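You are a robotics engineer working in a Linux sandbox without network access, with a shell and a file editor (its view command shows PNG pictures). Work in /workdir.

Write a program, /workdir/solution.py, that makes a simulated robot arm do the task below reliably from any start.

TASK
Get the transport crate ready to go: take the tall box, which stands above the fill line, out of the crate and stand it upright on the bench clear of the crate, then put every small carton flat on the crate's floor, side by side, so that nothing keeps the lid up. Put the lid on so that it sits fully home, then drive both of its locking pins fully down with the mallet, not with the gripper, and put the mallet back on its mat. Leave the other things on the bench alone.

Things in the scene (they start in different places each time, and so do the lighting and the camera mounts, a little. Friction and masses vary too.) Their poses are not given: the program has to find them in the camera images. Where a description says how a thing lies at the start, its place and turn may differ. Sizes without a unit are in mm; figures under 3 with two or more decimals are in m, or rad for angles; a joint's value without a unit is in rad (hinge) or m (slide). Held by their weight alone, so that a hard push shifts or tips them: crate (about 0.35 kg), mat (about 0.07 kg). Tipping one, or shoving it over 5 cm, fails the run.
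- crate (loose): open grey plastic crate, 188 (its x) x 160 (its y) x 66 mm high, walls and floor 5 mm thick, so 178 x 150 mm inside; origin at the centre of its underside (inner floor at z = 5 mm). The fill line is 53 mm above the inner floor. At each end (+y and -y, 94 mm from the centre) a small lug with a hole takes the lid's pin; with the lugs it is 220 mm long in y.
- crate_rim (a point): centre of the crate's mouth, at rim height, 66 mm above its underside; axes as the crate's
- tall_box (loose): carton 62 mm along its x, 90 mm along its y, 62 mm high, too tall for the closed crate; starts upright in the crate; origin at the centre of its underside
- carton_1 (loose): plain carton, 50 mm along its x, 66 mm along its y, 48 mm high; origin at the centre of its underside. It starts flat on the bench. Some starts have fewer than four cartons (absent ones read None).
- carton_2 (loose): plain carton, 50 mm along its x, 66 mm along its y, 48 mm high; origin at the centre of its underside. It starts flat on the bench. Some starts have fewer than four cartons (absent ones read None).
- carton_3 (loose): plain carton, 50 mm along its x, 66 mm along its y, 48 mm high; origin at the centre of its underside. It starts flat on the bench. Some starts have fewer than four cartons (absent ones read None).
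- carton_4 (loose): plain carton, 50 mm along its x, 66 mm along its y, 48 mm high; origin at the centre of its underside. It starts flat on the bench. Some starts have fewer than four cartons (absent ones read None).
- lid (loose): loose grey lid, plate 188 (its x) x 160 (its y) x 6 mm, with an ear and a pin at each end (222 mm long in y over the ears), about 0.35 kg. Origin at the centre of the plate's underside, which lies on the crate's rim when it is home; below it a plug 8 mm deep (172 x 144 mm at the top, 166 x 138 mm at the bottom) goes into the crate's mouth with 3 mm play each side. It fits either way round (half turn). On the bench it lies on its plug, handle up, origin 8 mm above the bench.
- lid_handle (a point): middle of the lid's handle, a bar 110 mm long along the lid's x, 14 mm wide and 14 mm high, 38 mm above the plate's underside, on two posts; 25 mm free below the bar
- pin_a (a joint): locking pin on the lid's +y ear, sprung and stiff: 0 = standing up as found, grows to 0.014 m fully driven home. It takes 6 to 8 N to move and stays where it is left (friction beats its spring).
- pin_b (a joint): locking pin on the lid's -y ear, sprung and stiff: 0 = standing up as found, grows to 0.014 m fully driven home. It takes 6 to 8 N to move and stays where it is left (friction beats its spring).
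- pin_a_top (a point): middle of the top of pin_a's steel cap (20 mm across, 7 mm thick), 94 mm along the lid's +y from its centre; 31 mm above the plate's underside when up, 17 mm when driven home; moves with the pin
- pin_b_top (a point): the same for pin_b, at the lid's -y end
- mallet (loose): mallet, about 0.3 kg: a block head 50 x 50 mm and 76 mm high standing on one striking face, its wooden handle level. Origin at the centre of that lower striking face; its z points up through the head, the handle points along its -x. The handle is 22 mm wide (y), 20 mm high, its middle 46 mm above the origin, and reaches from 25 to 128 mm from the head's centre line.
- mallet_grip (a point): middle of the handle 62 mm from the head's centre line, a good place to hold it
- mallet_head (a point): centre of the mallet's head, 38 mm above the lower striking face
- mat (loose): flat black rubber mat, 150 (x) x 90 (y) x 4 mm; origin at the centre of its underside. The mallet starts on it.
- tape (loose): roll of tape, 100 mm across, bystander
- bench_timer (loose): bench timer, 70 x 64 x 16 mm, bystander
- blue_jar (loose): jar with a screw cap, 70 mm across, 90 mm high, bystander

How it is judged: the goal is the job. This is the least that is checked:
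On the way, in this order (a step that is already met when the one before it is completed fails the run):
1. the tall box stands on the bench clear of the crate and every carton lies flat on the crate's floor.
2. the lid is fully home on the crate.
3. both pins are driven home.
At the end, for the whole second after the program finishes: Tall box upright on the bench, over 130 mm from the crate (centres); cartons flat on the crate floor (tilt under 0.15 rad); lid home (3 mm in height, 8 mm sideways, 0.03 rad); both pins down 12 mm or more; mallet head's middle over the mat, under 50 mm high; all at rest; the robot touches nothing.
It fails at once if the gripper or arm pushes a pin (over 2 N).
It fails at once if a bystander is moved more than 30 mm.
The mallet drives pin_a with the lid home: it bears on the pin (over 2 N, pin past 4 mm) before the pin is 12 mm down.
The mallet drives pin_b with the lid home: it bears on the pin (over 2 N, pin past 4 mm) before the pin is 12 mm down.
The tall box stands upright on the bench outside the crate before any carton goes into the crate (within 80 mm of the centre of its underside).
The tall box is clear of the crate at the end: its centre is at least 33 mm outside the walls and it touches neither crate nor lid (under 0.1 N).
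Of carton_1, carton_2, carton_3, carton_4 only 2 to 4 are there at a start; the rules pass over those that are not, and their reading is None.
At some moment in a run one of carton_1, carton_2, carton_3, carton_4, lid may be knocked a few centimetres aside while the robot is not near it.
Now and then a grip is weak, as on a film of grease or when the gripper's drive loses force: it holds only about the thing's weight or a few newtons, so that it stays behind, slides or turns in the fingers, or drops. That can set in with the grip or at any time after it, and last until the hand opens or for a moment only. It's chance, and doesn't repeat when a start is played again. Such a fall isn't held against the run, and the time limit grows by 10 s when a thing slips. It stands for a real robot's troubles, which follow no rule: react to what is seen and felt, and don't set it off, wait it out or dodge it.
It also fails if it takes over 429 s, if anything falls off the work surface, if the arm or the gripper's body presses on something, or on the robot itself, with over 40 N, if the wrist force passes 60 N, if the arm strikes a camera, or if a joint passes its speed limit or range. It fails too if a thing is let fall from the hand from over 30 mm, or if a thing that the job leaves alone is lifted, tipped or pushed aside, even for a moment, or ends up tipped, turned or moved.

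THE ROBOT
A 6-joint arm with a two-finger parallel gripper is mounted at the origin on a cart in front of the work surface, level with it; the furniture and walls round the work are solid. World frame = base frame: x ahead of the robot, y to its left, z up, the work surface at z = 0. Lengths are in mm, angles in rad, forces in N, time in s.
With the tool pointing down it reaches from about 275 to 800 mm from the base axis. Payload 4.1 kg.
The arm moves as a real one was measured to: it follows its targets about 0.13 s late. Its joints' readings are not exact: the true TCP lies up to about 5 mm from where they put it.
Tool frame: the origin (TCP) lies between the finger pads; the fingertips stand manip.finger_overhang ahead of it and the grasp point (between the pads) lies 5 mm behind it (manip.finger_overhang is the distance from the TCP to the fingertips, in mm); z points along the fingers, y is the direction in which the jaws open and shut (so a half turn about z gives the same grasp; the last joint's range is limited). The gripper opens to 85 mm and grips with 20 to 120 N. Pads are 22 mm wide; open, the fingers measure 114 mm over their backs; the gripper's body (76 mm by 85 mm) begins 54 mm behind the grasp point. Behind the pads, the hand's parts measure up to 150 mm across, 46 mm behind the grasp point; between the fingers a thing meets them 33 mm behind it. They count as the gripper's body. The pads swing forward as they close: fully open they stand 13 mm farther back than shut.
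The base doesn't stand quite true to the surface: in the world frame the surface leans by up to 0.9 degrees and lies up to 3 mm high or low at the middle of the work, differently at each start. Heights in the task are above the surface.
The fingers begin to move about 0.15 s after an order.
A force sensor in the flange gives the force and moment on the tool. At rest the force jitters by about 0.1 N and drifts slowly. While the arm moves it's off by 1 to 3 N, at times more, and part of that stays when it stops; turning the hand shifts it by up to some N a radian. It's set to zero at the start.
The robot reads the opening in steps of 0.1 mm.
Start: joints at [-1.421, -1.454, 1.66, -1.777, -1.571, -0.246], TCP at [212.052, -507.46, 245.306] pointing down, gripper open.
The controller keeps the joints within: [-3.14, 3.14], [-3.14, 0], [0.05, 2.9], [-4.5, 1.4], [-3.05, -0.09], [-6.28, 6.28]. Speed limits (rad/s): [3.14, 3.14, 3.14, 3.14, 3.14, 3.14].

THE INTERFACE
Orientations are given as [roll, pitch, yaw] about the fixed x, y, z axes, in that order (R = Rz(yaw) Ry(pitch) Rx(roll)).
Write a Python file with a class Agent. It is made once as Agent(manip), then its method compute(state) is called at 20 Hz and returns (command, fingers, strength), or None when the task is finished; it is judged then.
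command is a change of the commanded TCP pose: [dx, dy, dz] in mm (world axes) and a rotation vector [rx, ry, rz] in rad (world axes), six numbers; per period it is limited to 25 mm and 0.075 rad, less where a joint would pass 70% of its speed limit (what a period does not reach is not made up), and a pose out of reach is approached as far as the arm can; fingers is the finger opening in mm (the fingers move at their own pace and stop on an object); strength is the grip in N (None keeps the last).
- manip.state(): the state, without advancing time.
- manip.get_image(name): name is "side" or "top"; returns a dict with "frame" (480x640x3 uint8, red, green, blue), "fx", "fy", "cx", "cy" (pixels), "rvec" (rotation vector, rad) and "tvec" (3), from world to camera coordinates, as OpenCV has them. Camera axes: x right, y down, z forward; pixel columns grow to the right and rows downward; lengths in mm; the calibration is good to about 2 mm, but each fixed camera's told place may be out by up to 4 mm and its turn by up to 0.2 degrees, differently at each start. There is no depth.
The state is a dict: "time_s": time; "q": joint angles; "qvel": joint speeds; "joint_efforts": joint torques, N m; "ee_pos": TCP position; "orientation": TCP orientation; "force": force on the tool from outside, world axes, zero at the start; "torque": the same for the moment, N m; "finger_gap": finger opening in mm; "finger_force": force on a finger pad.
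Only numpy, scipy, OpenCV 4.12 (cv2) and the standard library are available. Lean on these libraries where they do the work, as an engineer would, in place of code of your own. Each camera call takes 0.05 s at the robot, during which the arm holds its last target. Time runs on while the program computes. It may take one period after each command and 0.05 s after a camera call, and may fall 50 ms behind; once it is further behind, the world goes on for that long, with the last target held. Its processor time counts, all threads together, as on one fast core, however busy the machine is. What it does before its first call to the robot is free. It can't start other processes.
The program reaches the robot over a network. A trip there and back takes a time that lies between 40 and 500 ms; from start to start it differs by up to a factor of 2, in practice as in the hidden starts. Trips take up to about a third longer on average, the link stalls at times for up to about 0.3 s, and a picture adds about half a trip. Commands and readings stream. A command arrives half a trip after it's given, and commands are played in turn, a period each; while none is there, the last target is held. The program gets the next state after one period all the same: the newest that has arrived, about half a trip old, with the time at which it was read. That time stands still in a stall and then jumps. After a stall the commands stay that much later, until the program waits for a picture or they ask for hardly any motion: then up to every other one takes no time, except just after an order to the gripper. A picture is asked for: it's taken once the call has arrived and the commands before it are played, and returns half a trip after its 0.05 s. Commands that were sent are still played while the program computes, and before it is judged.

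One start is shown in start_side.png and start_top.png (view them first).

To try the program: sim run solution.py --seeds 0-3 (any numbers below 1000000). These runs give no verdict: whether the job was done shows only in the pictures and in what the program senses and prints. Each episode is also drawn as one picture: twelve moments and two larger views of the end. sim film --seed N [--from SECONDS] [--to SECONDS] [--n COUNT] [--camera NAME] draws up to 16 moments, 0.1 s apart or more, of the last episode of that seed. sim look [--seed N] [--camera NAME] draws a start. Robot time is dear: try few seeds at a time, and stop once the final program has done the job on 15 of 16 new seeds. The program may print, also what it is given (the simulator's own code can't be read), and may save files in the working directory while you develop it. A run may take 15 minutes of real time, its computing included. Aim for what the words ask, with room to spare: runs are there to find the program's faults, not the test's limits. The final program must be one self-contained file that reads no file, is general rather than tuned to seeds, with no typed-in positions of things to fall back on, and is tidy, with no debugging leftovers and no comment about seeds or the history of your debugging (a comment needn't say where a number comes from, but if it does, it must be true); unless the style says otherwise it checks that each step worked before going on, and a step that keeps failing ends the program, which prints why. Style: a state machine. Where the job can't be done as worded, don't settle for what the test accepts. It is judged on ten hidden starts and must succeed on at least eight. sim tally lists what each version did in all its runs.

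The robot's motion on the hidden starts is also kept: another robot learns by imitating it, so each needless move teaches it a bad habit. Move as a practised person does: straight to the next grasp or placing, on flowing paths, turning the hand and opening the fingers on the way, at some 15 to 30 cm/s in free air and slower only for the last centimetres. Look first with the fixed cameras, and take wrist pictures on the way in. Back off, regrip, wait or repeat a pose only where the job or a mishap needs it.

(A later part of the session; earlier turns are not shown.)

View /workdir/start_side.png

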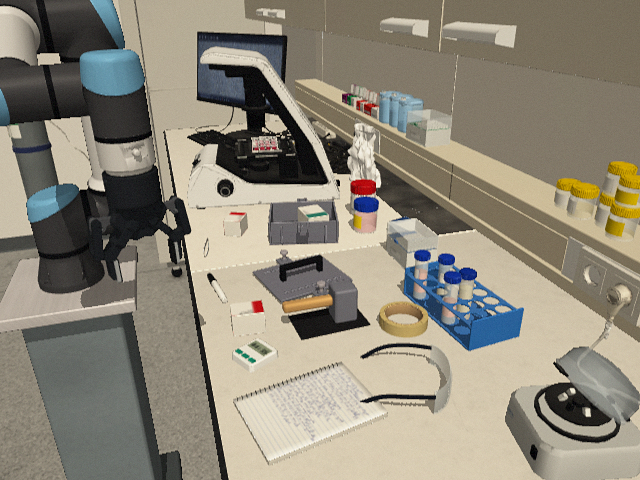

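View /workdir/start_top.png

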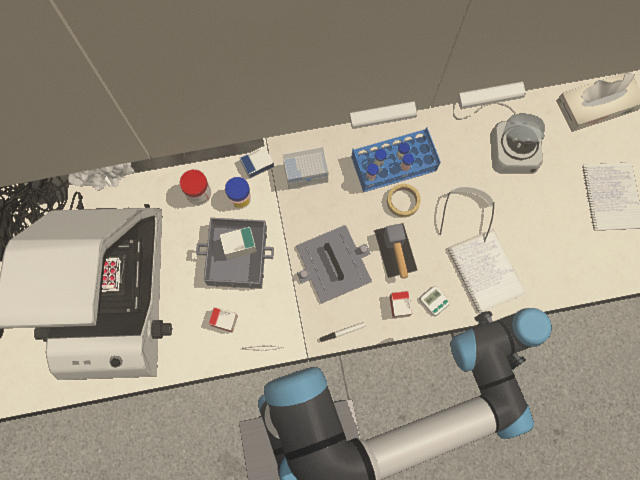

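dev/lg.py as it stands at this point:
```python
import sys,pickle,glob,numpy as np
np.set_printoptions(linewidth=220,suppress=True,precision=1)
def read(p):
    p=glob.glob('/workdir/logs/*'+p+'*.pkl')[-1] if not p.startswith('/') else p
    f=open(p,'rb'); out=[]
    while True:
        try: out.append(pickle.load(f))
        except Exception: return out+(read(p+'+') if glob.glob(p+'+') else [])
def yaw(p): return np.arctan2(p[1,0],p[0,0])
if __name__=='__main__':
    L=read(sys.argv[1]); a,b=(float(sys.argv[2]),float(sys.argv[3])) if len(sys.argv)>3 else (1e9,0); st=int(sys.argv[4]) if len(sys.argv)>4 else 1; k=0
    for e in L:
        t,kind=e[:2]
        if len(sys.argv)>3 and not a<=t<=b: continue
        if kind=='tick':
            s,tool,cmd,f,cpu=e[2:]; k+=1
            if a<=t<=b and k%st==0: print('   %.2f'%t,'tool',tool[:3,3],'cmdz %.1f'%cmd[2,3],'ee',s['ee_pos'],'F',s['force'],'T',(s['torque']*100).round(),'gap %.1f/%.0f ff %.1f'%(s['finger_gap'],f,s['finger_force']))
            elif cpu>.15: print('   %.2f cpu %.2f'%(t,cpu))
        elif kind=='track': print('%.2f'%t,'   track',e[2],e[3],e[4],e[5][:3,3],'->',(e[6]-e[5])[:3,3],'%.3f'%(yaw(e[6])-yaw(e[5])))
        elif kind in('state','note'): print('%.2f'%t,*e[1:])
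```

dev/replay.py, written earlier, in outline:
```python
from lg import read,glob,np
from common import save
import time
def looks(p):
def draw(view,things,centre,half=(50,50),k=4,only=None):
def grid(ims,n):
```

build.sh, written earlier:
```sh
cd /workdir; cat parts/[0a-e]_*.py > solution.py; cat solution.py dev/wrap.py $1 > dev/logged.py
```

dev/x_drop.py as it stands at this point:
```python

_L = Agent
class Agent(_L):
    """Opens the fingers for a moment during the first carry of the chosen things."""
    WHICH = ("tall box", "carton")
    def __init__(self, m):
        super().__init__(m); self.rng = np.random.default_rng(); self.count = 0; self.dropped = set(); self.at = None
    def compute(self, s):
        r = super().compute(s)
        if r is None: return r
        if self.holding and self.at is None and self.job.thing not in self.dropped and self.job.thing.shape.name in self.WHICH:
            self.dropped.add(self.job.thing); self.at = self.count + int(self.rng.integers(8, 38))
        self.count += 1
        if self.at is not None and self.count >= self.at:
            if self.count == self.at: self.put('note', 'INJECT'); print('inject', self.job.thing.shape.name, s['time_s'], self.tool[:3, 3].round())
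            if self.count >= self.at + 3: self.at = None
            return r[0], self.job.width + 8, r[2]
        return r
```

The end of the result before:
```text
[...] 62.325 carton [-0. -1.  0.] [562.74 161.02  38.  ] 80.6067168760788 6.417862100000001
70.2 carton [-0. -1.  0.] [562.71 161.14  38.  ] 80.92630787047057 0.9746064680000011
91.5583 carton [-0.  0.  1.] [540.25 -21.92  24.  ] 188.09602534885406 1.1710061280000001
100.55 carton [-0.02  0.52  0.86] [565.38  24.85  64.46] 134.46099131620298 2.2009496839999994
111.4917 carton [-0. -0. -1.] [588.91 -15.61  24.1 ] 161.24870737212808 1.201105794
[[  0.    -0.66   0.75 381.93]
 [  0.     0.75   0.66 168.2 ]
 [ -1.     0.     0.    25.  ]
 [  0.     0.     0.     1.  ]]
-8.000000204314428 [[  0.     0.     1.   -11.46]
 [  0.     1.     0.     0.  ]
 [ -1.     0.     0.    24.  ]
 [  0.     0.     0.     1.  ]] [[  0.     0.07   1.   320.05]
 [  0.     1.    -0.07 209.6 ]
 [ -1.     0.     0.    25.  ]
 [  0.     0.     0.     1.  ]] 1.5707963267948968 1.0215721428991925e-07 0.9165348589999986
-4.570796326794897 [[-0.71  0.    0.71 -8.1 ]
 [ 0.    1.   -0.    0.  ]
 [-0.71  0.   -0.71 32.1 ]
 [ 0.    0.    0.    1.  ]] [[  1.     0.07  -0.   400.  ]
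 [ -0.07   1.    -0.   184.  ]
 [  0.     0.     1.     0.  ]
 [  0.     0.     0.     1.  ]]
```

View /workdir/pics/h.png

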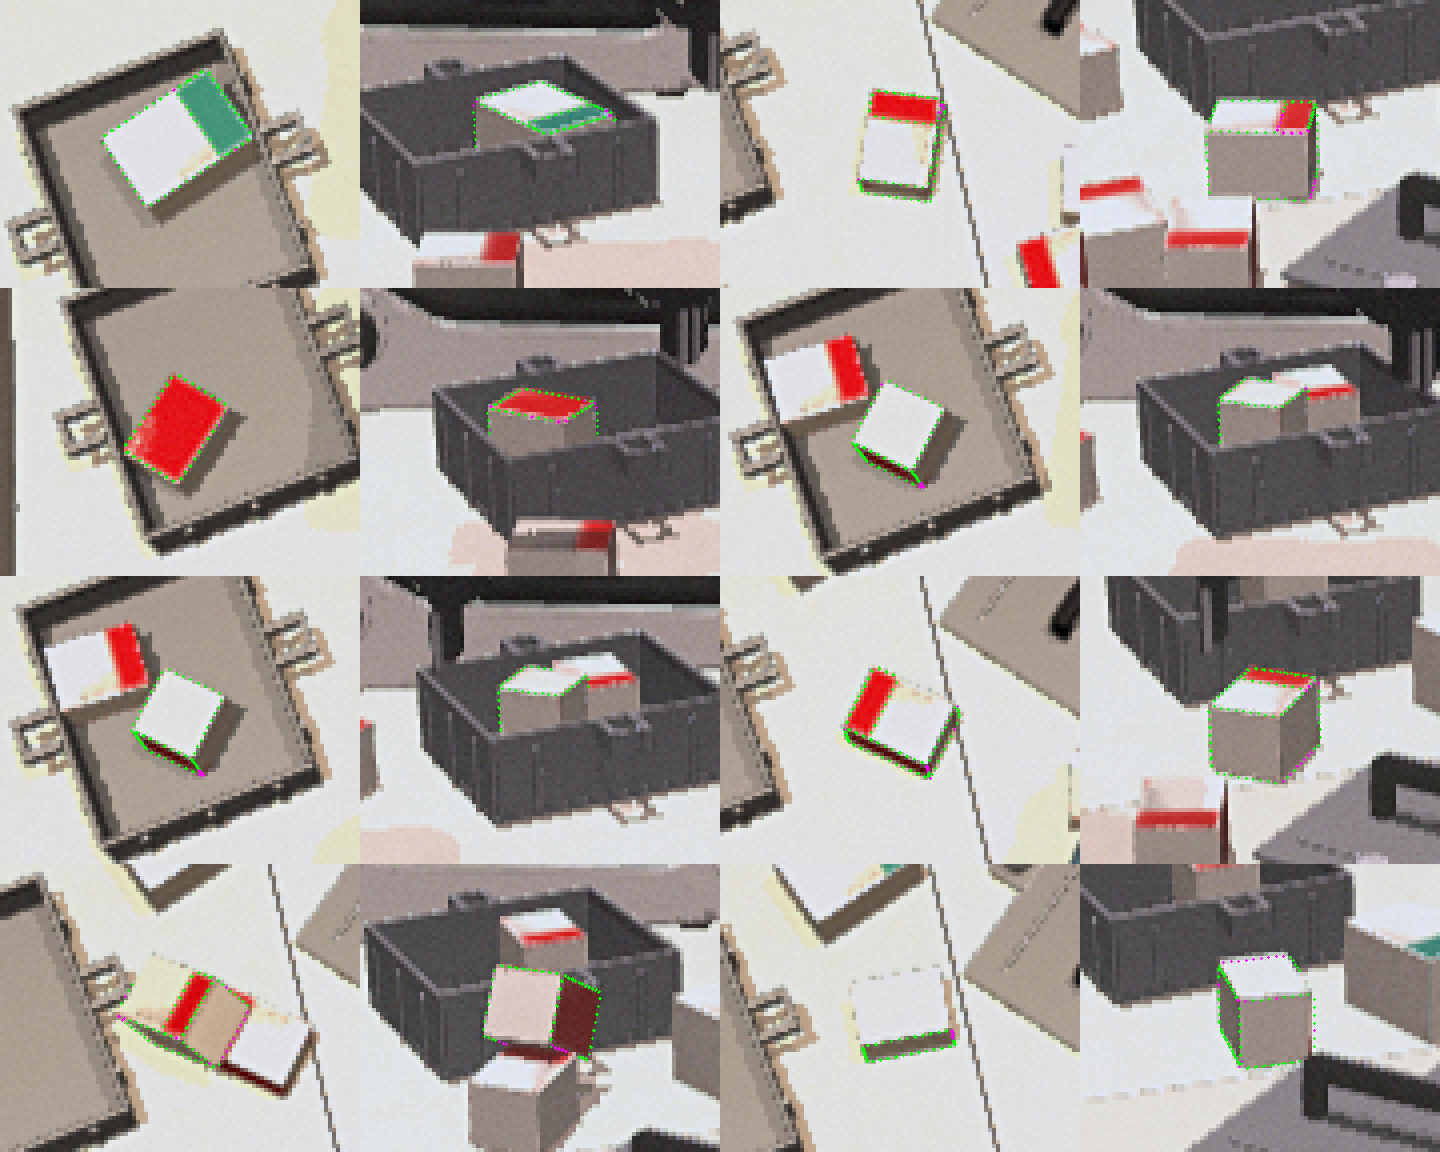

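```bash
cd /workdir; sed -i 's/WHICH = .*/WHICH = ("lid", "mallet")/; s/integers(8, 38)/integers(10, 48)/' dev/x_drop.py; sh build.sh dev/x_drop.py && time sim run dev/logged.py --seeds 10-13
```

```text
seed 10: ran (98.25 s, 3.52 s of it while the program computed)
  peaks (forces smoothed over 0.04 s; joint_speed as a share of its limit): {'wrist_N': 13.78, 'joint_speed': 0.49}
  printed:
    log /workdir/logs/1799223262_270.pkl
    43.9 s, CARRY: the carton is not where it was
    55.3 s, CARRY: the lid slipped out of the fingers
    inject lid 55.5417 [594. -90. 140.]
    inject mallet 72.2833 [ 522. -253.  198.]
    73.3 s, DRIVE_PIN: the mallet slipped out of the fingers
    96.7 s, the crate is packed, closed and locked, and the mallet is on its mat
seed 11: stopped at 26.76 s: the force at the wrist passed 60 N (26.76 s, 1.03 s of it while the program computed)
  peaks (forces smoothed over 0.04 s; joint_speed as a share of its limit): {'wrist_N': 61.58, 'joint_speed': 0.34}
  printed:
    log /workdir/logs/1799223262_573.pkl
seed 12: ran (86.61 s, 14.22 s of it while the program computed)
  peaks (forces smoothed over 0.04 s; joint_speed as a share of its limit): {'wrist_N': 55.07, 'joint_speed': 0.43}
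  printed:
    log /workdir/logs/1799223262_490.pkl
    14.5 s, CARRY: the carton slipped out of the fingers
    inject lid 45.3333 [594. -88. 132.]
    46.7 s, the lid has shifted in the fingers
    47.9 s, APPROACH: the hand met something
    60.6 s, GRASP: the carton is not where it was
    63.6 s, SURVEY: the carton cannot be found
    68.3 s, SURVEY: the carton cannot be found
    73.2 s, SURVEY: the carton cannot be found
    78.0 s, SURVEY: the carton cannot be found
    82.7 s, giving up in SURVEY: the carton cannot be found
seed 13: ran (67.62 s, 16.77 s of it while the program computed)
  peaks (forces smoothed over 0.04 s; joint_speed as a share of its limit): {'wrist_N': 36.52, 'joint_speed': 0.49}
  printed:
    log /workdir/logs/1799223262_862.pkl
    inject lid 30.725 [533. -87. 132.]
    32.1 s, the lid has shifted in the fingers
    33.4 s, the lid has shifted in the fingers
    37.6 s, GRASP: the crate is not where it was
    43.0 s, SURVEY: the carton cannot be found
    47.9 s, SURVEY: the carton cannot be found
    52.8 s, SURVEY: the carton cannot be found
    57.8 s, SURVEY: the carton cannot be found
    63.0 s, giving up in SURVEY: the carton cannot be found
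seed 10 drawn, picture: /workdir/pics/film_53_10.png
seed 11 drawn, picture: /workdir/pics/film_53_11.png
seed 12 drawn, picture: /workdir/pics/film_53_12.png
seed 13 drawn, picture: /workdir/pics/film_53_13.png
4 run

real	5m7.057s
user	0m0.036s
sys	0m0.019s
```

```bash
cd /workdir/dev; export OMP_NUM_THREADS=1 OPENBLAS_NUM_THREADS=1; python lg.py 262_573 | cut -c1-170 | tail -32;  python lg.py 262_573 23.5 27 2 | cut -c1-170
```

View /workdir/pics/film_53_11.png

```text
10.86 state approach carton
   10.86 cpu 0.21
12.61    track CONFIRM carton [] ok 0.83/132 [479.  -31.1   0. ] -> [0. 0. 0.] 0.000
12.61    track CONFIRM tall box [] ok 0.79/154 [352. -56.   0.] -> [0. 0. 0.] 0.000
12.61    track CONFIRM lid [] ok 0.67/84 0.67/84 0.68/84 0.22/88 [ 575.8 -199.2    8. ] -> [0. 0. 0.] 0.000
12.61 state grasp carton
   12.61 cpu 0.24
14.07    track tall box ['top'] ok  [352.  -56.1   0. ] -> [0. 0. 0.] 0.000
14.07    track mallet ['top'] ok 1.01/34 [ 486.5 -354.5    4. ] -> [0. 0. 0.] 0.001
14.07    track mat ['top'] ok 0.96/44 [ 449.4 -362.9    0. ] -> [0. 0. 0.] 0.000
14.07    track carton ['top'] ok 0.94/69 [387.2 177.2   0. ] -> [0. 0. 0.] 0.000
14.07    track lid ['top'] ok 0.90/84 [ 575.8 -199.3    8. ] -> [0. 0. 0.] 0.000
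14.07    track crate ['top'] ok 0.90/120 [592.6 153.2   0. ] -> [0. 0. 0.] 0.000
14.07 state carry carton
16.18    track INHAND carton [] 0.77/50 0.78/51 [626.5 145.1  83.2] -> [-0. -0.  0.] 0.000
16.18 state set_down carton
17.53 state choose carton
17.53 state approach carton
19.78    track CONFIRM carton [] ok 0.76/71 [387.2 177.2   0. ] -> [0. 0. 0.] 0.000
19.78 state grasp carton
21.15    track carton ['top', 'side'] ok 0.90/196 0.91/193 0.91/190 [626.7 145.1   5. ] -> [-0.8 -2.1  0. ] -0.023
21.15    track tall box ['top'] ok 0.90/77 [351.9 -56.    0. ] -> [ 0.8 -0.6  0. ] -0.012
21.15    track mallet ['top'] ok 1.00/34 [ 486.4 -354.5    4. ] -> [0. 0. 0.] 0.000
21.15    track mat ['top'] ok 0.96/44 [ 449.3 -363.     0. ] -> [0. 0. 0.] 0.000
21.15    track lid ['top'] ok 0.90/91 [ 575.8 -199.3    8. ] -> [0. 0. 0.] 0.000
21.15    track crate ['top'] ok 0.90/116 [592.6 153.2   0. ] -> [0. 0. 0.] 0.000
21.15 state carry carton
23.01    track INHAND carton [] 0.88/50 0.88/50 [558.4 161.4  83.1] -> [0.  0.  0.2] 0.000
23.01    track CONFIRM carton [] ok 0.94/70 [625.9 143.1   5. ] -> [0. 0. 0.] 0.000
23.01 state set_down carton
24.36 state choose carton
24.36 state approach lid
   23.55 tool [558.5 161.3  78.1] cmdz 75.9 ee [558.  160.7 118.1] F [-1.3  0.8 -0.3] T [ 2.  0. -3.] gap 49.6/0 ff 20.9
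   23.66 tool [558.5 161.3  65.6] cmdz 63.5 ee [558.  160.7 113.3] F [-1.8  1.2  0.4] T [ 2. -1. -3.] gap 49.6/0 ff 20.9
   23.76 tool [558.5 161.3  56.1] cmdz 53.9 ee [558.2 160.6 105.2] F [-1.3  1.2  0.6] T [ 3. -1. -1.] gap 49.6/0 ff 20.9
   23.86 tool [558.5 161.3  50.2] cmdz 48.1 ee [558.3 160.6  94.1] F [-1.9  1.4  0.2] T [ 2. -0. -3.] gap 49.6/0 ff 20.9
   23.96 tool [558.5 161.3  47.9] cmdz 45.7 ee [558.4 160.5  81.2] F [-1.   0.6 -0.1] T [ 1.  1. -1.] gap 49.6/0 ff 20.9
   24.06 tool [558.5 161.3  47.5] cmdz 45.4 ee [558.4 160.4  68.5] F [-1.2  0.9 -1.3] T [ 2. -1. -3.] gap 49.6/0 ff 20.9
   24.16 tool [558.5 161.3  47.5] cmdz 45.4 ee [558.4 160.4  57.9] F [-1.5  0.8 -1.4] T [ 3. -2. -2.] gap 49.6/56 ff 20.9
   24.26 tool [558.5 161.3  47.5] cmdz 45.4 ee [558.4 160.3  50.8] F [-1.9  0.4 -1.4] T [ 3. -1. -1.] gap 49.6/56 ff 20.9
24.36 state choose carton
24.36 state approach lid
   24.36 tool [558.5 161.3  47.6] cmdz 45.5 ee [558.4 160.3  46.9] F [-1.7  0.6 -0.9] T [ 0. -1. -0.] gap 49.6/56 ff 20.9
   24.47 tool [558.5 161.3  51.3] cmdz 49.2 ee [558.5 160.3  45.5] F [-2.   1.  -0.3] T [ 3. -0. -1.] gap 49.6/56 ff 20.9
   24.56 tool [558.5 161.3  62.3] cmdz 60.2 ee [558.5 160.3  45.3] F [-1.6  0.7  0.6] T [ 2. -0. -2.] gap 52.0/56 ff 0.0
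   24.66 tool [558.5 161.2  78.3] cmdz 76.1 ee [558.6 160.3  45.4] F [-1.8  0.4  0.8] T [-0. -2. -2.] gap 56.0/56 ff 0.0
   24.76 tool [558.7 158.4  92.4] cmdz 90.3 ee [558.5 160.3  45.5] F [-1.7  0.5  0.3] T [ 1. -1. -2.] gap 56.0/44 ff 0.0
   24.87 tool [559.1 148.8  99.7] cmdz 97.5 ee [558.4 160.3  48.5] F [-2.   0.1 -1. ] T [ 2. -1. -1.] gap 56.0/44 ff 0.0
   24.96 tool [560.  131.1 100.8] cmdz 98.7 ee [558.3 160.3  56.3] F [-1.9  0.1 -1.2] T [ 2. -1. -1.] gap 56.0/44 ff 0.0
   25.06 tool [561.1 107.5 100.8] cmdz 98.8 ee [558.4 160.2  70. ] F [-1.3  1.3 -0.8] T [ 5. -0. -1.] gap 56.0/44 ff 0.0
   25.16 tool [562.3  82.2 100.8] cmdz 98.9 ee [558.6 158.4  84.3] F [-1.2  1.1  0.4] T [11.  0. -1.] gap 56.0/44 ff 0.0
   25.26 tool [563.5  56.9 100.8] cmdz 99.0 ee [558.9 151.2  94.1] F [-1.3  1.3  1. ] T [13. -0. -2.] gap 46.5/44 ff 0.0
   25.36 tool [564.8  31.6 100.8] cmdz 99.2 ee [559.5 136.7  97.8] F [-3.3  1.3 -0. ] T [11.  2. -3.] gap 44.0/44 ff 0.0
   25.46 tool [566.    6.3 100.8] cmdz 99.3 ee [560.5 115.8  98.7] F [-3.3  1.4  0.1] T [ 7. -0. -2.] gap 44.0/44 ff 0.0
   25.56 tool [567.2 -19.  100.8] cmdz 99.4 ee [561.6  91.5  98.8] F [-2.6  1.4  0.8] T [ 2. -1. -2.] gap 44.0/44 ff 0.0
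   25.66 tool [568.4 -44.3 100.8] cmdz 99.6 ee [562.8  66.4  99. ] F [-2.   1.9 -0.1] T [ 1. -0. -1.] gap 44.0/44 ff 0.0
   25.76 tool [569.6 -69.6 100.8] cmdz 99.7 ee [564.   41.2  99.1] F [-1.6  2.5  0.1] T [ 1. -1. -1.] gap 44.0/44 ff 0.0
   25.86 tool [570.8 -94.9 100.8] cmdz 99.9 ee [565.1  15.9  99.2] F [-2.   2.  -0.1] T [ 3.  0. -1.] gap 44.0/44 ff 0.0
   25.96 tool [ 572.  -120.2  100.7] cmdz 99.9 ee [566.3  -9.3  99.4] F [-2.9  2.4 -0. ] T [ 0.  1. -2.] gap 44.0/44 ff 0.0
   26.06 tool [ 573.3 -145.5   97.4] cmdz 96.8 ee [567.5 -34.6  99.5] F [-2.3  2.4 -0.5] T [-0. -2. -3.] gap 44.0/44 ff 0.0
   26.16 tool [ 574.4 -169.1   87. ] cmdz 86.6 ee [568.6 -59.9  99.7] F [-1.5  2.1  0.5] T [ 1. -1. -2.] gap 44.0/44 ff 0.0
   26.26 tool [ 575.2 -186.8   71. ] cmdz 70.8 ee [569.8 -85.1  99.8] F [-2.1  1.1 -0. ] T [ 2. -1. -4.] gap 44.0/44 ff 0.0
   26.37 tool [ 575.7 -196.4   55.1] cmdz 54.9 ee [ 571.1 -112.5   99.8] F [-2.6  1.5  0.1] T [ 2. -2. -3.] gap 44.0/44 ff 0.0
   26.47 tool [ 575.8 -199.2   44.7] cmdz 44.6 ee [ 572.4 -137.8   97.4] F [-2.6  2.1  2.7] T [-1. -2. -4.] gap 44.0/44 ff 0.0
   26.56 tool [ 575.8 -199.3   41.4] cmdz 41.2 ee [ 573.5 -159.9   90.2] F [-2.3  1.8  1.7] T [-5. -3. -4.] gap 44.0/44 ff 0.0
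```

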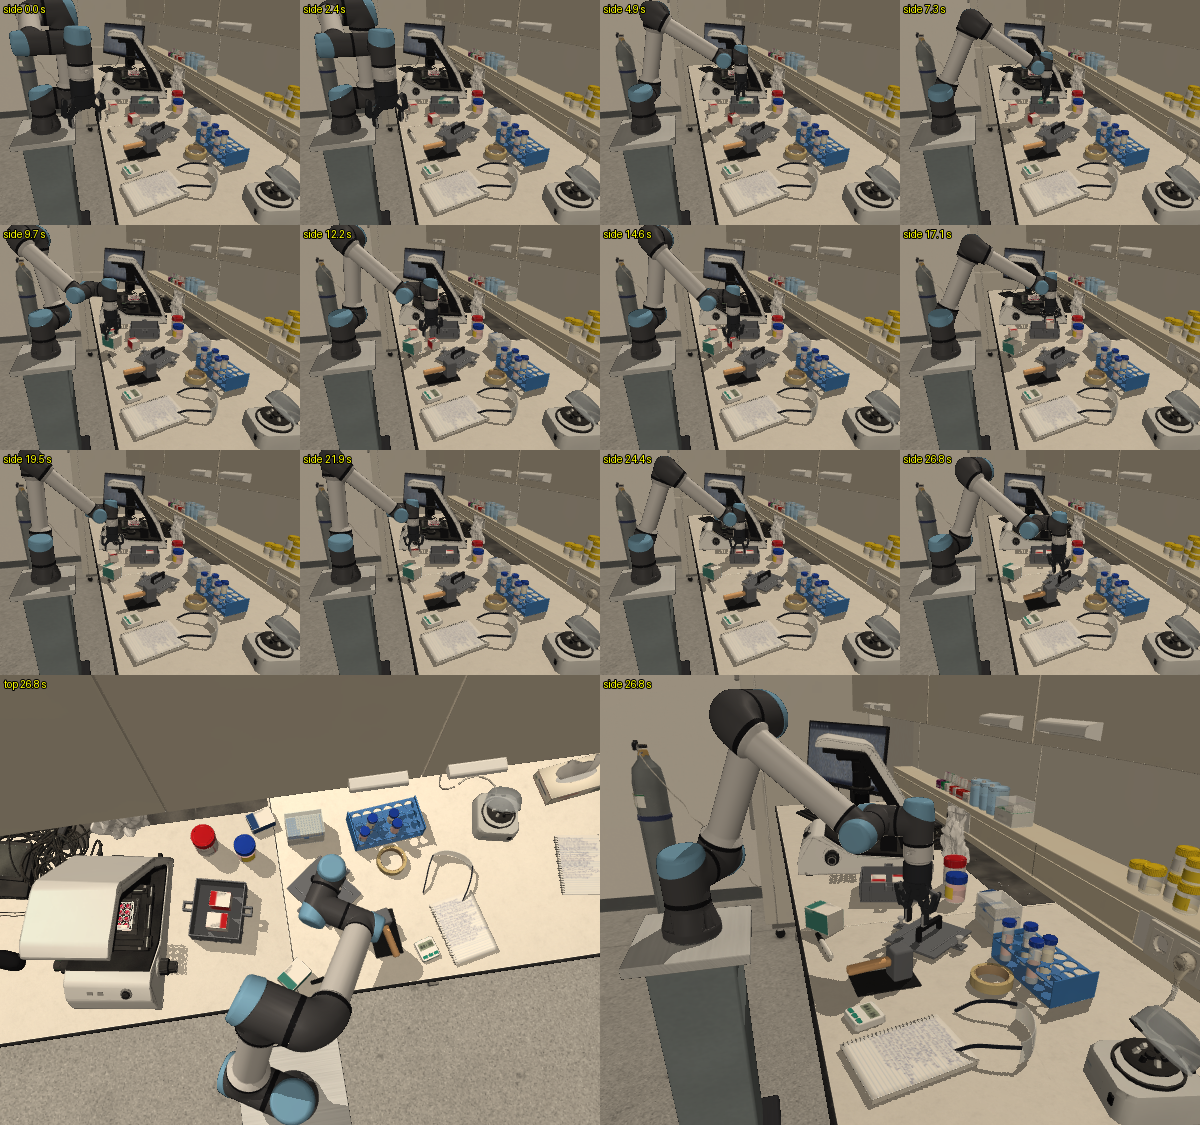

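```bash
cd /workdir/dev; export OMP_NUM_THREADS=1 OPENBLAS_NUM_THREADS=1; python lg.py 262_490 45 49 3 | cut -c1-170;python lg.py 262_490 | awk '$1>48 && $1<64' | cut -c1-170; echo; python lg.py 262_862 30.5 35 3 | cut -c1-170; python lg.py 262_862 | awk '$1>35 && $1<44' | cut -c1-170; cat > t_y.py <<'E'
from replay import *
import sys
ims=[]
for a in sys.argv[1:]:
    p,ts=a.split('@'); ts=[float(x) for x in ts.split(',')]
    for t,st,V,things,job,cal,tool in looks(p):
        if any(abs(t-t0)<.3 for t0 in ts):
            for v in V: ims.append(draw(v,things,things[0].middle+[0,0,60],(75,56),4))
save('h',grid(ims,3))
E
python t_y.py 262_490@46.7,50.5,51,60.6,63.6 262_862@32.1,33.4,37.6,40,40.5
```

View /workdir/pics/h.png

```text
   45.09 tool [591.8 -25.3 132.3] cmdz 134.6 ee [586.1 103.2 116.7] F [ 0.3  3.  -2.7] T [-1.  2.  4.] gap 13.5/0 ff 30.3
   45.24 tool [593.2 -62.8 132.3] cmdz 134.9 ee [587.3  66.6 130.9] F [ 1.3  2.  -2.8] T [-6.  0.  5.] gap 13.5/0 ff 30.3
45.33 note INJECT
   45.39 tool [ 594.6 -100.2  132.3] cmdz 135.3 ee [588.5  29.3 133.7] F [ 0.4  2.1 -3.9] T [-8.  3.  5.] gap 13.5/0 ff 30.3
   45.54 tool [ 596.1 -137.7  132.3] cmdz 135.6 ee [589.9  -8.  134.2] F [ 2.2  3.  -3.8] T [-10.   1.   4.] gap 13.5/0 ff 30.3
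   45.69 tool [ 597.3 -170.3  132.3] cmdz 135.9 ee [591.3 -45.4 134.5] F [ 1.1  1.5 -2.6] T [-10.   5.   4.] gap 13.5/0 ff 30.3
   45.84 tool [ 597.9 -187.3  129.9] cmdz 133.7 ee [592.7 -82.8 134.8] F [ 1.9  2.4 -4.5] T [-9.  7.  4.] gap 13.5/0 ff 30.3
   45.99 tool [ 598.  -190.1  124.3] cmdz 128.1 ee [ 594.3 -120.2  135.5] F [ 3.   3.9 -2.2] T [ 33. -24.   3.] gap 22.0/0 ff 0.7
46.71    track INHAND lid [] 0.15/62 0.57/60 [ 599.7 -189.5   94.4] -> [  1.4  -0.2 -23.6] -0.000
46.71 note the lid has shifted in the fingers
46.71 state set_down lid
   46.71 tool [ 599.5 -189.4  127.9] cmdz 131.7 ee [ 595.4 -157.2  135.5] F [ 2.6  0.6 -3. ] T [-31.   5. -13.] gap 12.5/0 ff 29.1
   46.87 tool [ 599.5 -189.4  136.4] cmdz 140.3 ee [ 598.1 -188.5  131.6] F [-5.6 17.1 41.4] T [365. 202.  21.] gap 12.5/0 ff 35.6
   47.00 tool [ 598.8 -189.5  152.1] cmdz 156.0 ee [ 598.1 -188.5  131.6] F [-5.9 17.  41.3] T [367. 202.  21.] gap 12.5/0 ff 35.6
   47.15 tool [ 597.1 -189.7  152. ] cmdz 155.8 ee [ 598.1 -188.5  131.6] F [-3.8 16.3 37.7] T [347. 161.  22.] gap 12.5/0 ff 35.1
   47.31 tool [ 596.4 -189.8  135.8] cmdz 139.6 ee [ 596.7 -188.7  133.7] F [ 1.8  2.6 -5. ] T [-26.  22.   3.] gap 12.5/0 ff 29.7
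   47.47 tool [ 596.4 -189.8  126.9] cmdz 130.8 ee [ 595.9 -188.9  147.2] F [ 2.7  2.8 -3.3] T [-7.  6.  3.] gap 12.5/0 ff 29.7
   47.61 tool [ 596.4 -189.8  126.8] cmdz 130.6 ee [ 594.7 -189.1  153. ] F [ 2.2  2.3 -2.3] T [-7. 11.  3.] gap 12.5/30 ff 29.8
   47.76 tool [ 596.4 -189.8  126.8] cmdz 130.6 ee [ 593.6 -189.3  141.9] F [ 2.7  2.1 -2.9] T [-12.  11.   2.] gap 12.5/30 ff 29.7
47.81 state choose lid
47.81 state approach mallet
47.92 note APPROACH: the hand met something
47.92 state survey mallet
   47.92 tool [ 596.1 -190.5  128.6] cmdz 132.5 ee [ 594.6 -189.8  131.9] F [-8.6  9.6 45.9] T [176. 291.   3.] gap 12.5/52 ff 36.3
   48.06 tool [ 591.8 -185.3  136.6] cmdz 140.4 ee [ 595.  -190.   131.8] F [-7.   9.6 40.2] T [175. 237.   4.] gap 13.2/52 ff 23.3
   48.21 tool [ 576.5 -167.1  158.2] cmdz 161.6 ee [ 593.6 -189.4  127.4] F [2.1 2.3 0.2] T [-9. 12.  2.] gap 29.9/52 ff 0.0
   48.36 tool [ 553.  -139.   176.3] cmdz 179.2 ee [ 593.3 -189.9  128.4] F [2.6 2.1 0.2] T [-12.   9.   3.] gap 37.1/52 ff 0.0
   48.51 tool [ 528.5 -109.7  180. ] cmdz 182.3 ee [ 590.6 -187.1  133.2] F [ 3.   1.5 -0.3] T [-15.   3.   3.] gap 52.0/52 ff 0.0
   48.66 tool [504.  -80.4 180. ] cmdz 181.7 ee [ 579.3 -173.7  149.9] F [ 2.2  1.  -1.4] T [-15.   4.   4.] gap 52.0/52 ff 0.0
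   48.81 tool [479.5 -51.1 180. ] cmdz 181.2 ee [ 558.8 -148.9  169.7] F [3.4 1.6 1.2] T [-10.  10.   4.] gap 52.0/52 ff 0.0
   48.92 tool [455.  -21.8 180. ] cmdz 180.7 ee [ 541.5 -128.   177. ] F [1.6 2.6 0.3] T [-8. 11.  3.] gap 52.0/52 ff 0.0
50.73    track lid ['top', 'side'] ok 0.59/134 0.61/121 0.29/135 0.60/124 0.74/130 [ 597.9 -190.1   66. ] -> [1.2 1.9 4.6] -0.011
50.73    track mallet ['top', 'side'] ok 0.89/80 0.90/79 [ 580.3 -440.1    4. ] -> [-0.4  0.4  0. ] -0.006
50.73    track mat ['top', 'side'] ok 0.93/44 0.94/45 [ 537.3 -433.5   -0. ] -> [0. 0. 0.] 0.000
50.73    track CONFIRM carton [] ok 0.00/0 [ 625.7 -232.     5. ] -> [0. 0. 0.] 0.000
50.73    track carton ['top', 'side'] ok 0.00/0 [ 625.7 -232.     5. ] -> [0. 0. 0.] 0.000
50.73    track CONFIRM carton [] ok 0.00/0 [ 562.8 -184.6    5. ] -> [0. 0. 0.] 0.000
50.73    track carton ['top', 'side'] ok 0.00/0 [ 562.8 -184.6    5. ] -> [0. 0. 0.] 0.000
50.73    track tall box ['top', 'side'] ok 0.95/145 0.95/143 [ 407.1 -192.2    0. ] -> [0. 0. 0.] 0.000
50.73    track crate ['top', 'side'] ok 0.45/93 0.89/134 0.31/134 0.89/129 0.91/121 [ 597.9 -190.1   -0. ] -> [ -4.2 -31.5   0. ] -0.041
50.73    track CONFIRM carton [] ok 0.00/0 [ 637.7 -158.9    5. ] -> [0. 0. 0.] 0.000
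50.73    track carton ['top', 'side'] ok 0.00/0 [ 637.7 -158.9    5. ] -> [0. 0. 0.] 0.000
50.73 state choose mallet
50.73 state approach lid
   50.73 cpu 1.07
53.55    track CONFIRM lid [] ok 0.84/64 [ 599.1 -188.2   70.6] -> [0. 0. 0.] 0.000
53.55 state grasp lid
54.66    track mat ['top'] ok  [ 537.3 -433.5   -0. ] -> [0. 0. 0.] 0.000
54.66    track mallet ['top'] ok 1.02/38 [ 579.9 -439.7    4. ] -> [0. 0. 0.] 0.000
54.66    track carton ['top'] ok  [ 625.7 -232.     5. ] -> [0. 0. 0.] 0.000
54.66    track crate ['top'] ok 0.84/21 0.88/15 [ 593.7 -221.7   -0. ] -> [ 1.8 -1.6  0. ] -0.019
54.66    track carton ['top'] ok  [ 562.8 -184.6    5. ] -> [0. 0. 0.] 0.000
54.66    track tall box ['top'] ok  [ 407.1 -192.2    0. ] -> [0. 0. 0.] 0.000
54.66    track carton ['top'] ok  [ 637.8 -159.     5. ] -> [0. 0. 0.] 0.000
54.66 state carry lid
56.01    track INHAND lid [] 0.80/61 0.81/70 [ 595.6 -223.2   91. ] -> [-0.8  0.2  1. ] 0.000
56.01 state set_down lid
56.86 state choose lid
56.86 state approach mallet
59.12    track CONFIRM mallet [] ok 0.87/29 [ 579.9 -439.7    4. ] -> [0. 0. 0.] 0.000
59.12 state grasp mallet
60.63    track lid ['top', 'side'] ok 0.79/97 0.75/99 [ 595.6 -223.1   66. ] -> [-0.1  0.6  0. ] -0.003
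60.63    track crate ['top'] ok 0.89/36 [ 595.6 -223.1   -0. ] -> [0.4 1.4 0. ] 0.004
60.63    track mat ['top'] ok  [ 537.3 -433.4   -0. ] -> [0. 0. 0.] 0.000
60.63    track carton ['top'] ok  [ 625.7 -231.9    5. ] -> [0. 0. 0.] 0.000
60.63    track carton ['top'] ok  [ 562.8 -184.5    5. ] -> [0. 0. 0.] 0.000
60.63    track tall box ['top'] ok 0.93/51 [ 407.1 -192.1    0. ] -> [0. 0. 0.] 0.000
60.63    track carton ['top'] LOST 0.01/26 0.18/51 0.51/40 0.00/25 [ 637.7 -158.8    5. ] -> [0. 0. 0.] 0.000
60.63 note GRASP: the carton is not where it was
60.63 state let_go mallet
   60.63 cpu 0.16
61.23 state survey mallet
63.60    track crate ['top', 'side'] ok 0.85/84 0.86/93 0.85/89 [ 595.9 -221.7   -0. ] -> [-1.3  0.7  0. ] 0.010
63.60    track CONFIRM mat [] ok 0.86/19 [ 537.3 -433.4   -0. ] -> [0. 0. 0.] 0.000
63.60    track mat ['top', 'side'] ok 0.86/19 [ 537.3 -433.4   -0. ] -> [0. 0. 0.] 0.000
63.60    track CONFIRM mallet [] ok 0.89/33 [ 579.9 -439.6    4. ] -> [0. 0. 0.] 0.000
63.60    track mallet ['top', 'side'] ok 0.89/33 [ 579.9 -439.6    4. ] -> [0. 0. 0.] 0.000
63.60    track lid ['top', 'side'] ok 0.83/112 0.82/109 [ 595.4 -222.6   66. ] -> [ 0.5 -0.2  0. ] -0.004
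63.60    track CONFIRM carton [] ok 0.00/0 [ 625.6 -231.9    5. ] -> [0. 0. 0.] 0.000
63.60    track carton ['top', 'side'] ok 0.00/0 [ 625.6 -231.9    5. ] -> [0. 0. 0.] 0.000
63.60    track CONFIRM carton [] ok 0.00/0 [ 562.7 -184.5    5. ] -> [0. 0. 0.] 0.000
63.60    track carton ['top', 'side'] ok 0.00/0 [ 562.7 -184.5    5. ] -> [0. 0. 0.] 0.000
63.60    track tall box ['top', 'side'] ok 0.93/157 0.93/157 [ 407.1 -192.1    0. ] -> [0. 0. 0.] 0.000
63.60    track carton ['top', 'side'] LOST 0.01/24 0.20/46 0.46/39 0.00/24 0.00/24 [ 637.7 -158.9    5. ] -> [0. 0. 0.] 0.000
63.60 note SURVEY: the carton cannot be found
63.60 state survey mallet
   63.60 cpu 6.40

   30.62 tool [530.8 -61.6 132.3] cmdz 133.7 ee [519.6  50.5 133. ] F [ 1.1 -0.7 -3.4] T [ 2. -1.  4.] gap 13.5/0 ff 30.0
30.73 note INJECT
   30.77 tool [534.7 -99.1 132.3] cmdz 133.8 ee [523.1  15.2 133.4] F [ 0.9 -3.9 -3.6] T [ 1. -2.  4.] gap 13.5/0 ff 30.0
   30.92 tool [ 538.6 -136.6  132.3] cmdz 133.8 ee [527.  -22.2 133.4] F [ 1.2 -2.  -4. ] T [ 3. -3.  8.] gap 13.5/0 ff 30.0
   31.07 tool [ 542.4 -173.7  132.3] cmdz 133.9 ee [530.9 -59.6 133.4] F [ 1.8 -4.1 -3.6] T [ 0. -2.  6.] gap 13.5/0 ff 30.0
   31.22 tool [ 545.3 -202.1  132.3] cmdz 134.0 ee [534.9 -97.1 133.7] F [ 1.  -2.7  0.1] T [ 2. -2.  6.] gap 20.5/0 ff 0.0
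   31.37 tool [ 546.5 -213.4  126.7] cmdz 128.4 ee [ 538.8 -134.5  133.9] F [ 1.6 -1.4  0.4] T [ 1. -3.  7.] gap 21.4/0 ff 0.0
   31.52 tool [ 546.6 -214.3  124.3] cmdz 126.0 ee [ 542.6 -172.8  133.7] F [ 1.4 -3.3 -4.8] T [-4. -3.  5.] gap 12.7/0 ff 29.7
32.10    track INHAND lid [] 0.18/63 0.56/61 [ 546.6 -214.3   90.9] -> [ -4.8   0.6 -20. ] 0.000
32.10 note the lid has shifted in the fingers
32.10 state carry lid
   32.20 tool [ 546.6 -214.3  125.8] cmdz 127.5 ee [ 547.8 -213.9  128.6] F [-3.8  7.9 34.7] T [294. 171.   3.] gap 12.7/0 ff 34.4
   32.35 tool [ 546.7 -214.3  140.8] cmdz 142.6 ee [ 547.8 -213.9  128.6] F [-4.2  7.8 34.5] T [295. 171.   4.] gap 12.7/0 ff 34.4
   32.51 tool [ 547.3 -214.3  155.7] cmdz 157.4 ee [ 547.8 -213.9  128.6] F [-3.4  7.5 34.1] T [290. 164.   5.] gap 12.7/0 ff 34.4
   32.66 tool [ 548.  -214.4  149.1] cmdz 150.8 ee [ 547.  -213.8  130.2] F [ 2.  -3.4 -4.8] T [-5. -2. 12.] gap 12.7/0 ff 29.9
   32.81 tool [ 548.2 -214.4  144.5] cmdz 146.2 ee [ 546.7 -213.9  142.8] F [ 1.9 -3.2 -4.2] T [-1. -9.  9.] gap 12.7/0 ff 29.9
33.42    track INHAND lid [] 0.53/67 0.49/72 0.49/72 0.50/67 0.49/73 [ 546.7 -214.2   90.9] -> [-1.2  0.1 -3.9] 0.000
33.42 note the lid has shifted in the fingers
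33.42 state set_down lid
   33.42 tool [ 548.2 -214.4  144.3] cmdz 146.1 ee [ 547.6 -214.   154.9] F [ 1.4 -3.4 -2. ] T [0. 3. 9.] gap 12.7/0 ff 30.0
   33.67 tool [ 548.5 -214.5  140.2] cmdz 141.9 ee [ 548.2 -214.   145.8] F [ 1.3 -3.3 -4. ] T [ 1. 13.  9.] gap 12.7/0 ff 29.9
   33.81 tool [ 549.1 -214.6  131.1] cmdz 132.9 ee [ 548.2 -214.   145.8] F [ 1.5 -3.4 -3.5] T [ 3. 13.  9.] gap 12.7/0 ff 29.9
   33.96 tool [ 549.4 -214.6  127. ] cmdz 128.8 ee [ 548.3 -214.   145.4] F [ 1.5 -3.3 -3. ] T [ 1. 13.  8.] gap 12.7/0 ff 29.9
   34.12 tool [ 549.4 -214.6  126.9] cmdz 128.7 ee [ 548.6 -214.1  140.7] F [ 1.6 -3.5 -2.8] T [ 2. 15.  9.] gap 12.7/30 ff 29.9
   34.26 tool [ 549.4 -214.6  126.9] cmdz 128.7 ee [ 549.  -214.2  133.2] F [ 1.1 -3.  -3.6] T [-1. 12.  7.] gap 12.7/30 ff 29.9
34.30 state choose lid
34.30 state approach mallet
   34.42 tool [ 548.7 -217.2  132.2] cmdz 134.0 ee [ 549.3 -214.3  129. ] F [ 1.2 -2.8 -1.4] T [ 5. 17.  9.] gap 12.7/52 ff 30.2
   34.56 tool [ 544.5 -233.3  145.4] cmdz 147.3 ee [ 549.5 -214.4  128.7] F [ 1.  -3.1  0.1] T [1. 9. 8.] gap 19.8/52 ff 0.0
   34.71 tool [ 536.3 -264.4  147.2] cmdz 149.2 ee [ 549.4 -214.5  128.8] F [ 0.7 -3.   0.1] T [ 4. 10.  8.] gap 30.0/52 ff 0.0
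   34.86 tool [ 526.9 -300.4  147.2] cmdz 149.3 ee [ 548.5 -217.7  134.5] F [ 1.7 -2.  -0.7] T [12.  5. 10.] gap 44.5/52 ff 0.0
36.19    track CONFIRM mallet [] ok 0.90/28 [ 562.7 -405.9    4. ] -> [0. 0. 0.] 0.000
36.19 state grasp mallet
37.62    track lid ['top', 'side'] ok 0.64/94 0.62/91 0.44/89 0.65/90 0.67/96 [ 546.6 -214.2   66. ] -> [0. 0. 0.] 0.000
37.62    track mat ['top'] ok  [ 528.2 -399.8    0. ] -> [0. 0. 0.] 0.000
37.62    track tall box ['top'] ok 0.93/34 [391.4 -72.3   0. ] -> [0. 0. 0.] 0.000
37.62    track crate ['top'] LOST 0.48/68 0.65/76 0.20/71 0.64/76 [ 546.6 -214.2    0. ] -> [0. 0. 0.] 0.000
37.62    track carton ['top'] ok  [ 511.2 -210.6    5. ] -> [0. 0. 0.] 0.000
37.62    track carton ['top'] ok  [ 580.6 -219.1    5. ] -> [0. 0. 0.] 0.000
37.62 note GRASP: the crate is not where it was
37.62 state let_go mallet
   37.62 cpu 0.73
38.42 state survey mallet
40.85    track lid ['top', 'side'] ok 0.47/178 0.48/182 0.34/175 0.47/175 0.58/179 [ 546.7 -214.1   66. ] -> [0. 0. 0.] 0.000
40.85    track mallet ['top', 'side'] ok 0.78/72 0.79/72 [ 562.7 -405.7    4. ] -> [ 0.1 -0.3  0. ] 0.001
40.85    track mat ['top', 'side'] ok 0.96/63 0.97/63 [ 528.2 -399.6    0. ] -> [-0.1  0.1  0. ] 0.002
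40.85    track tall box ['top', 'side'] ok 0.92/110 0.92/108 [391.4 -72.2   0. ] -> [-0.   0.1  0. ] 0.001
40.85    track CONFIRM carton [] LOST 0.00/31 0.00/31 0.17/32 0.31/82 [ 511.2 -210.4    5. ] -> [0. 0. 0.] 0.000
40.85    track carton ['top', 'side'] LOST 0.00/31 0.00/31 0.17/32 0.31/82 [ 511.2 -210.4    5. ] -> [0. 0. 0.] 0.000
40.85    track CONFIRM carton [] LOST 0.01/19 0.00/19 0.11/29 0.29/45 [ 580.7 -218.9    5. ] -> [0. 0. 0.] 0.000
40.85    track carton ['top', 'side'] LOST 0.01/19 0.00/19 0.11/29 0.29/45 [ 580.7 -218.9    5. ] -> [0. 0. 0.] 0.000
40.85    track crate ['top', 'side'] ok 0.67/107 0.67/130 0.36/81 0.92/74 0.93/73 [ 546.7 -214.     0. ] -> [ 0.1 -3.1  0. ] 0.002
40.85 state survey mallet
   40.85 cpu 1.10
42.98    track lid ['top', 'side'] ok 0.63/133 0.65/130 0.31/135 0.66/131 0.74/127 [ 546.6 -214.    66. ] -> [-0.7  1.9  0. ] -0.022
42.98    track mallet ['top', 'side'] ok 1.01/66 1.02/66 [ 562.7 -406.     4. ] -> [-0.1 -0.1  0. ] -0.003
42.98    track mat ['top', 'side'] ok 0.96/68 0.97/69 [ 528.1 -399.4    0. ] -> [-0.  0.  0.] -0.000
42.98    track crate ['top', 'side'] ok 0.92/86 0.93/82 [ 546.7 -217.1    0. ] -> [ 0.  -0.2  0. ] -0.000
42.98    track tall box ['top', 'side'] ok 0.91/140 0.93/139 [391.3 -72.    0. ] -> [-0.2  0.2  0. ] -0.002
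42.98    track carton ['top', 'side'] LOST  [ 511.2 -210.3    5. ] -> [0. 0. 0.] 0.000
42.98 note SURVEY: the carton cannot be found
42.98 state survey mallet
   42.98 cpu 7.45
```

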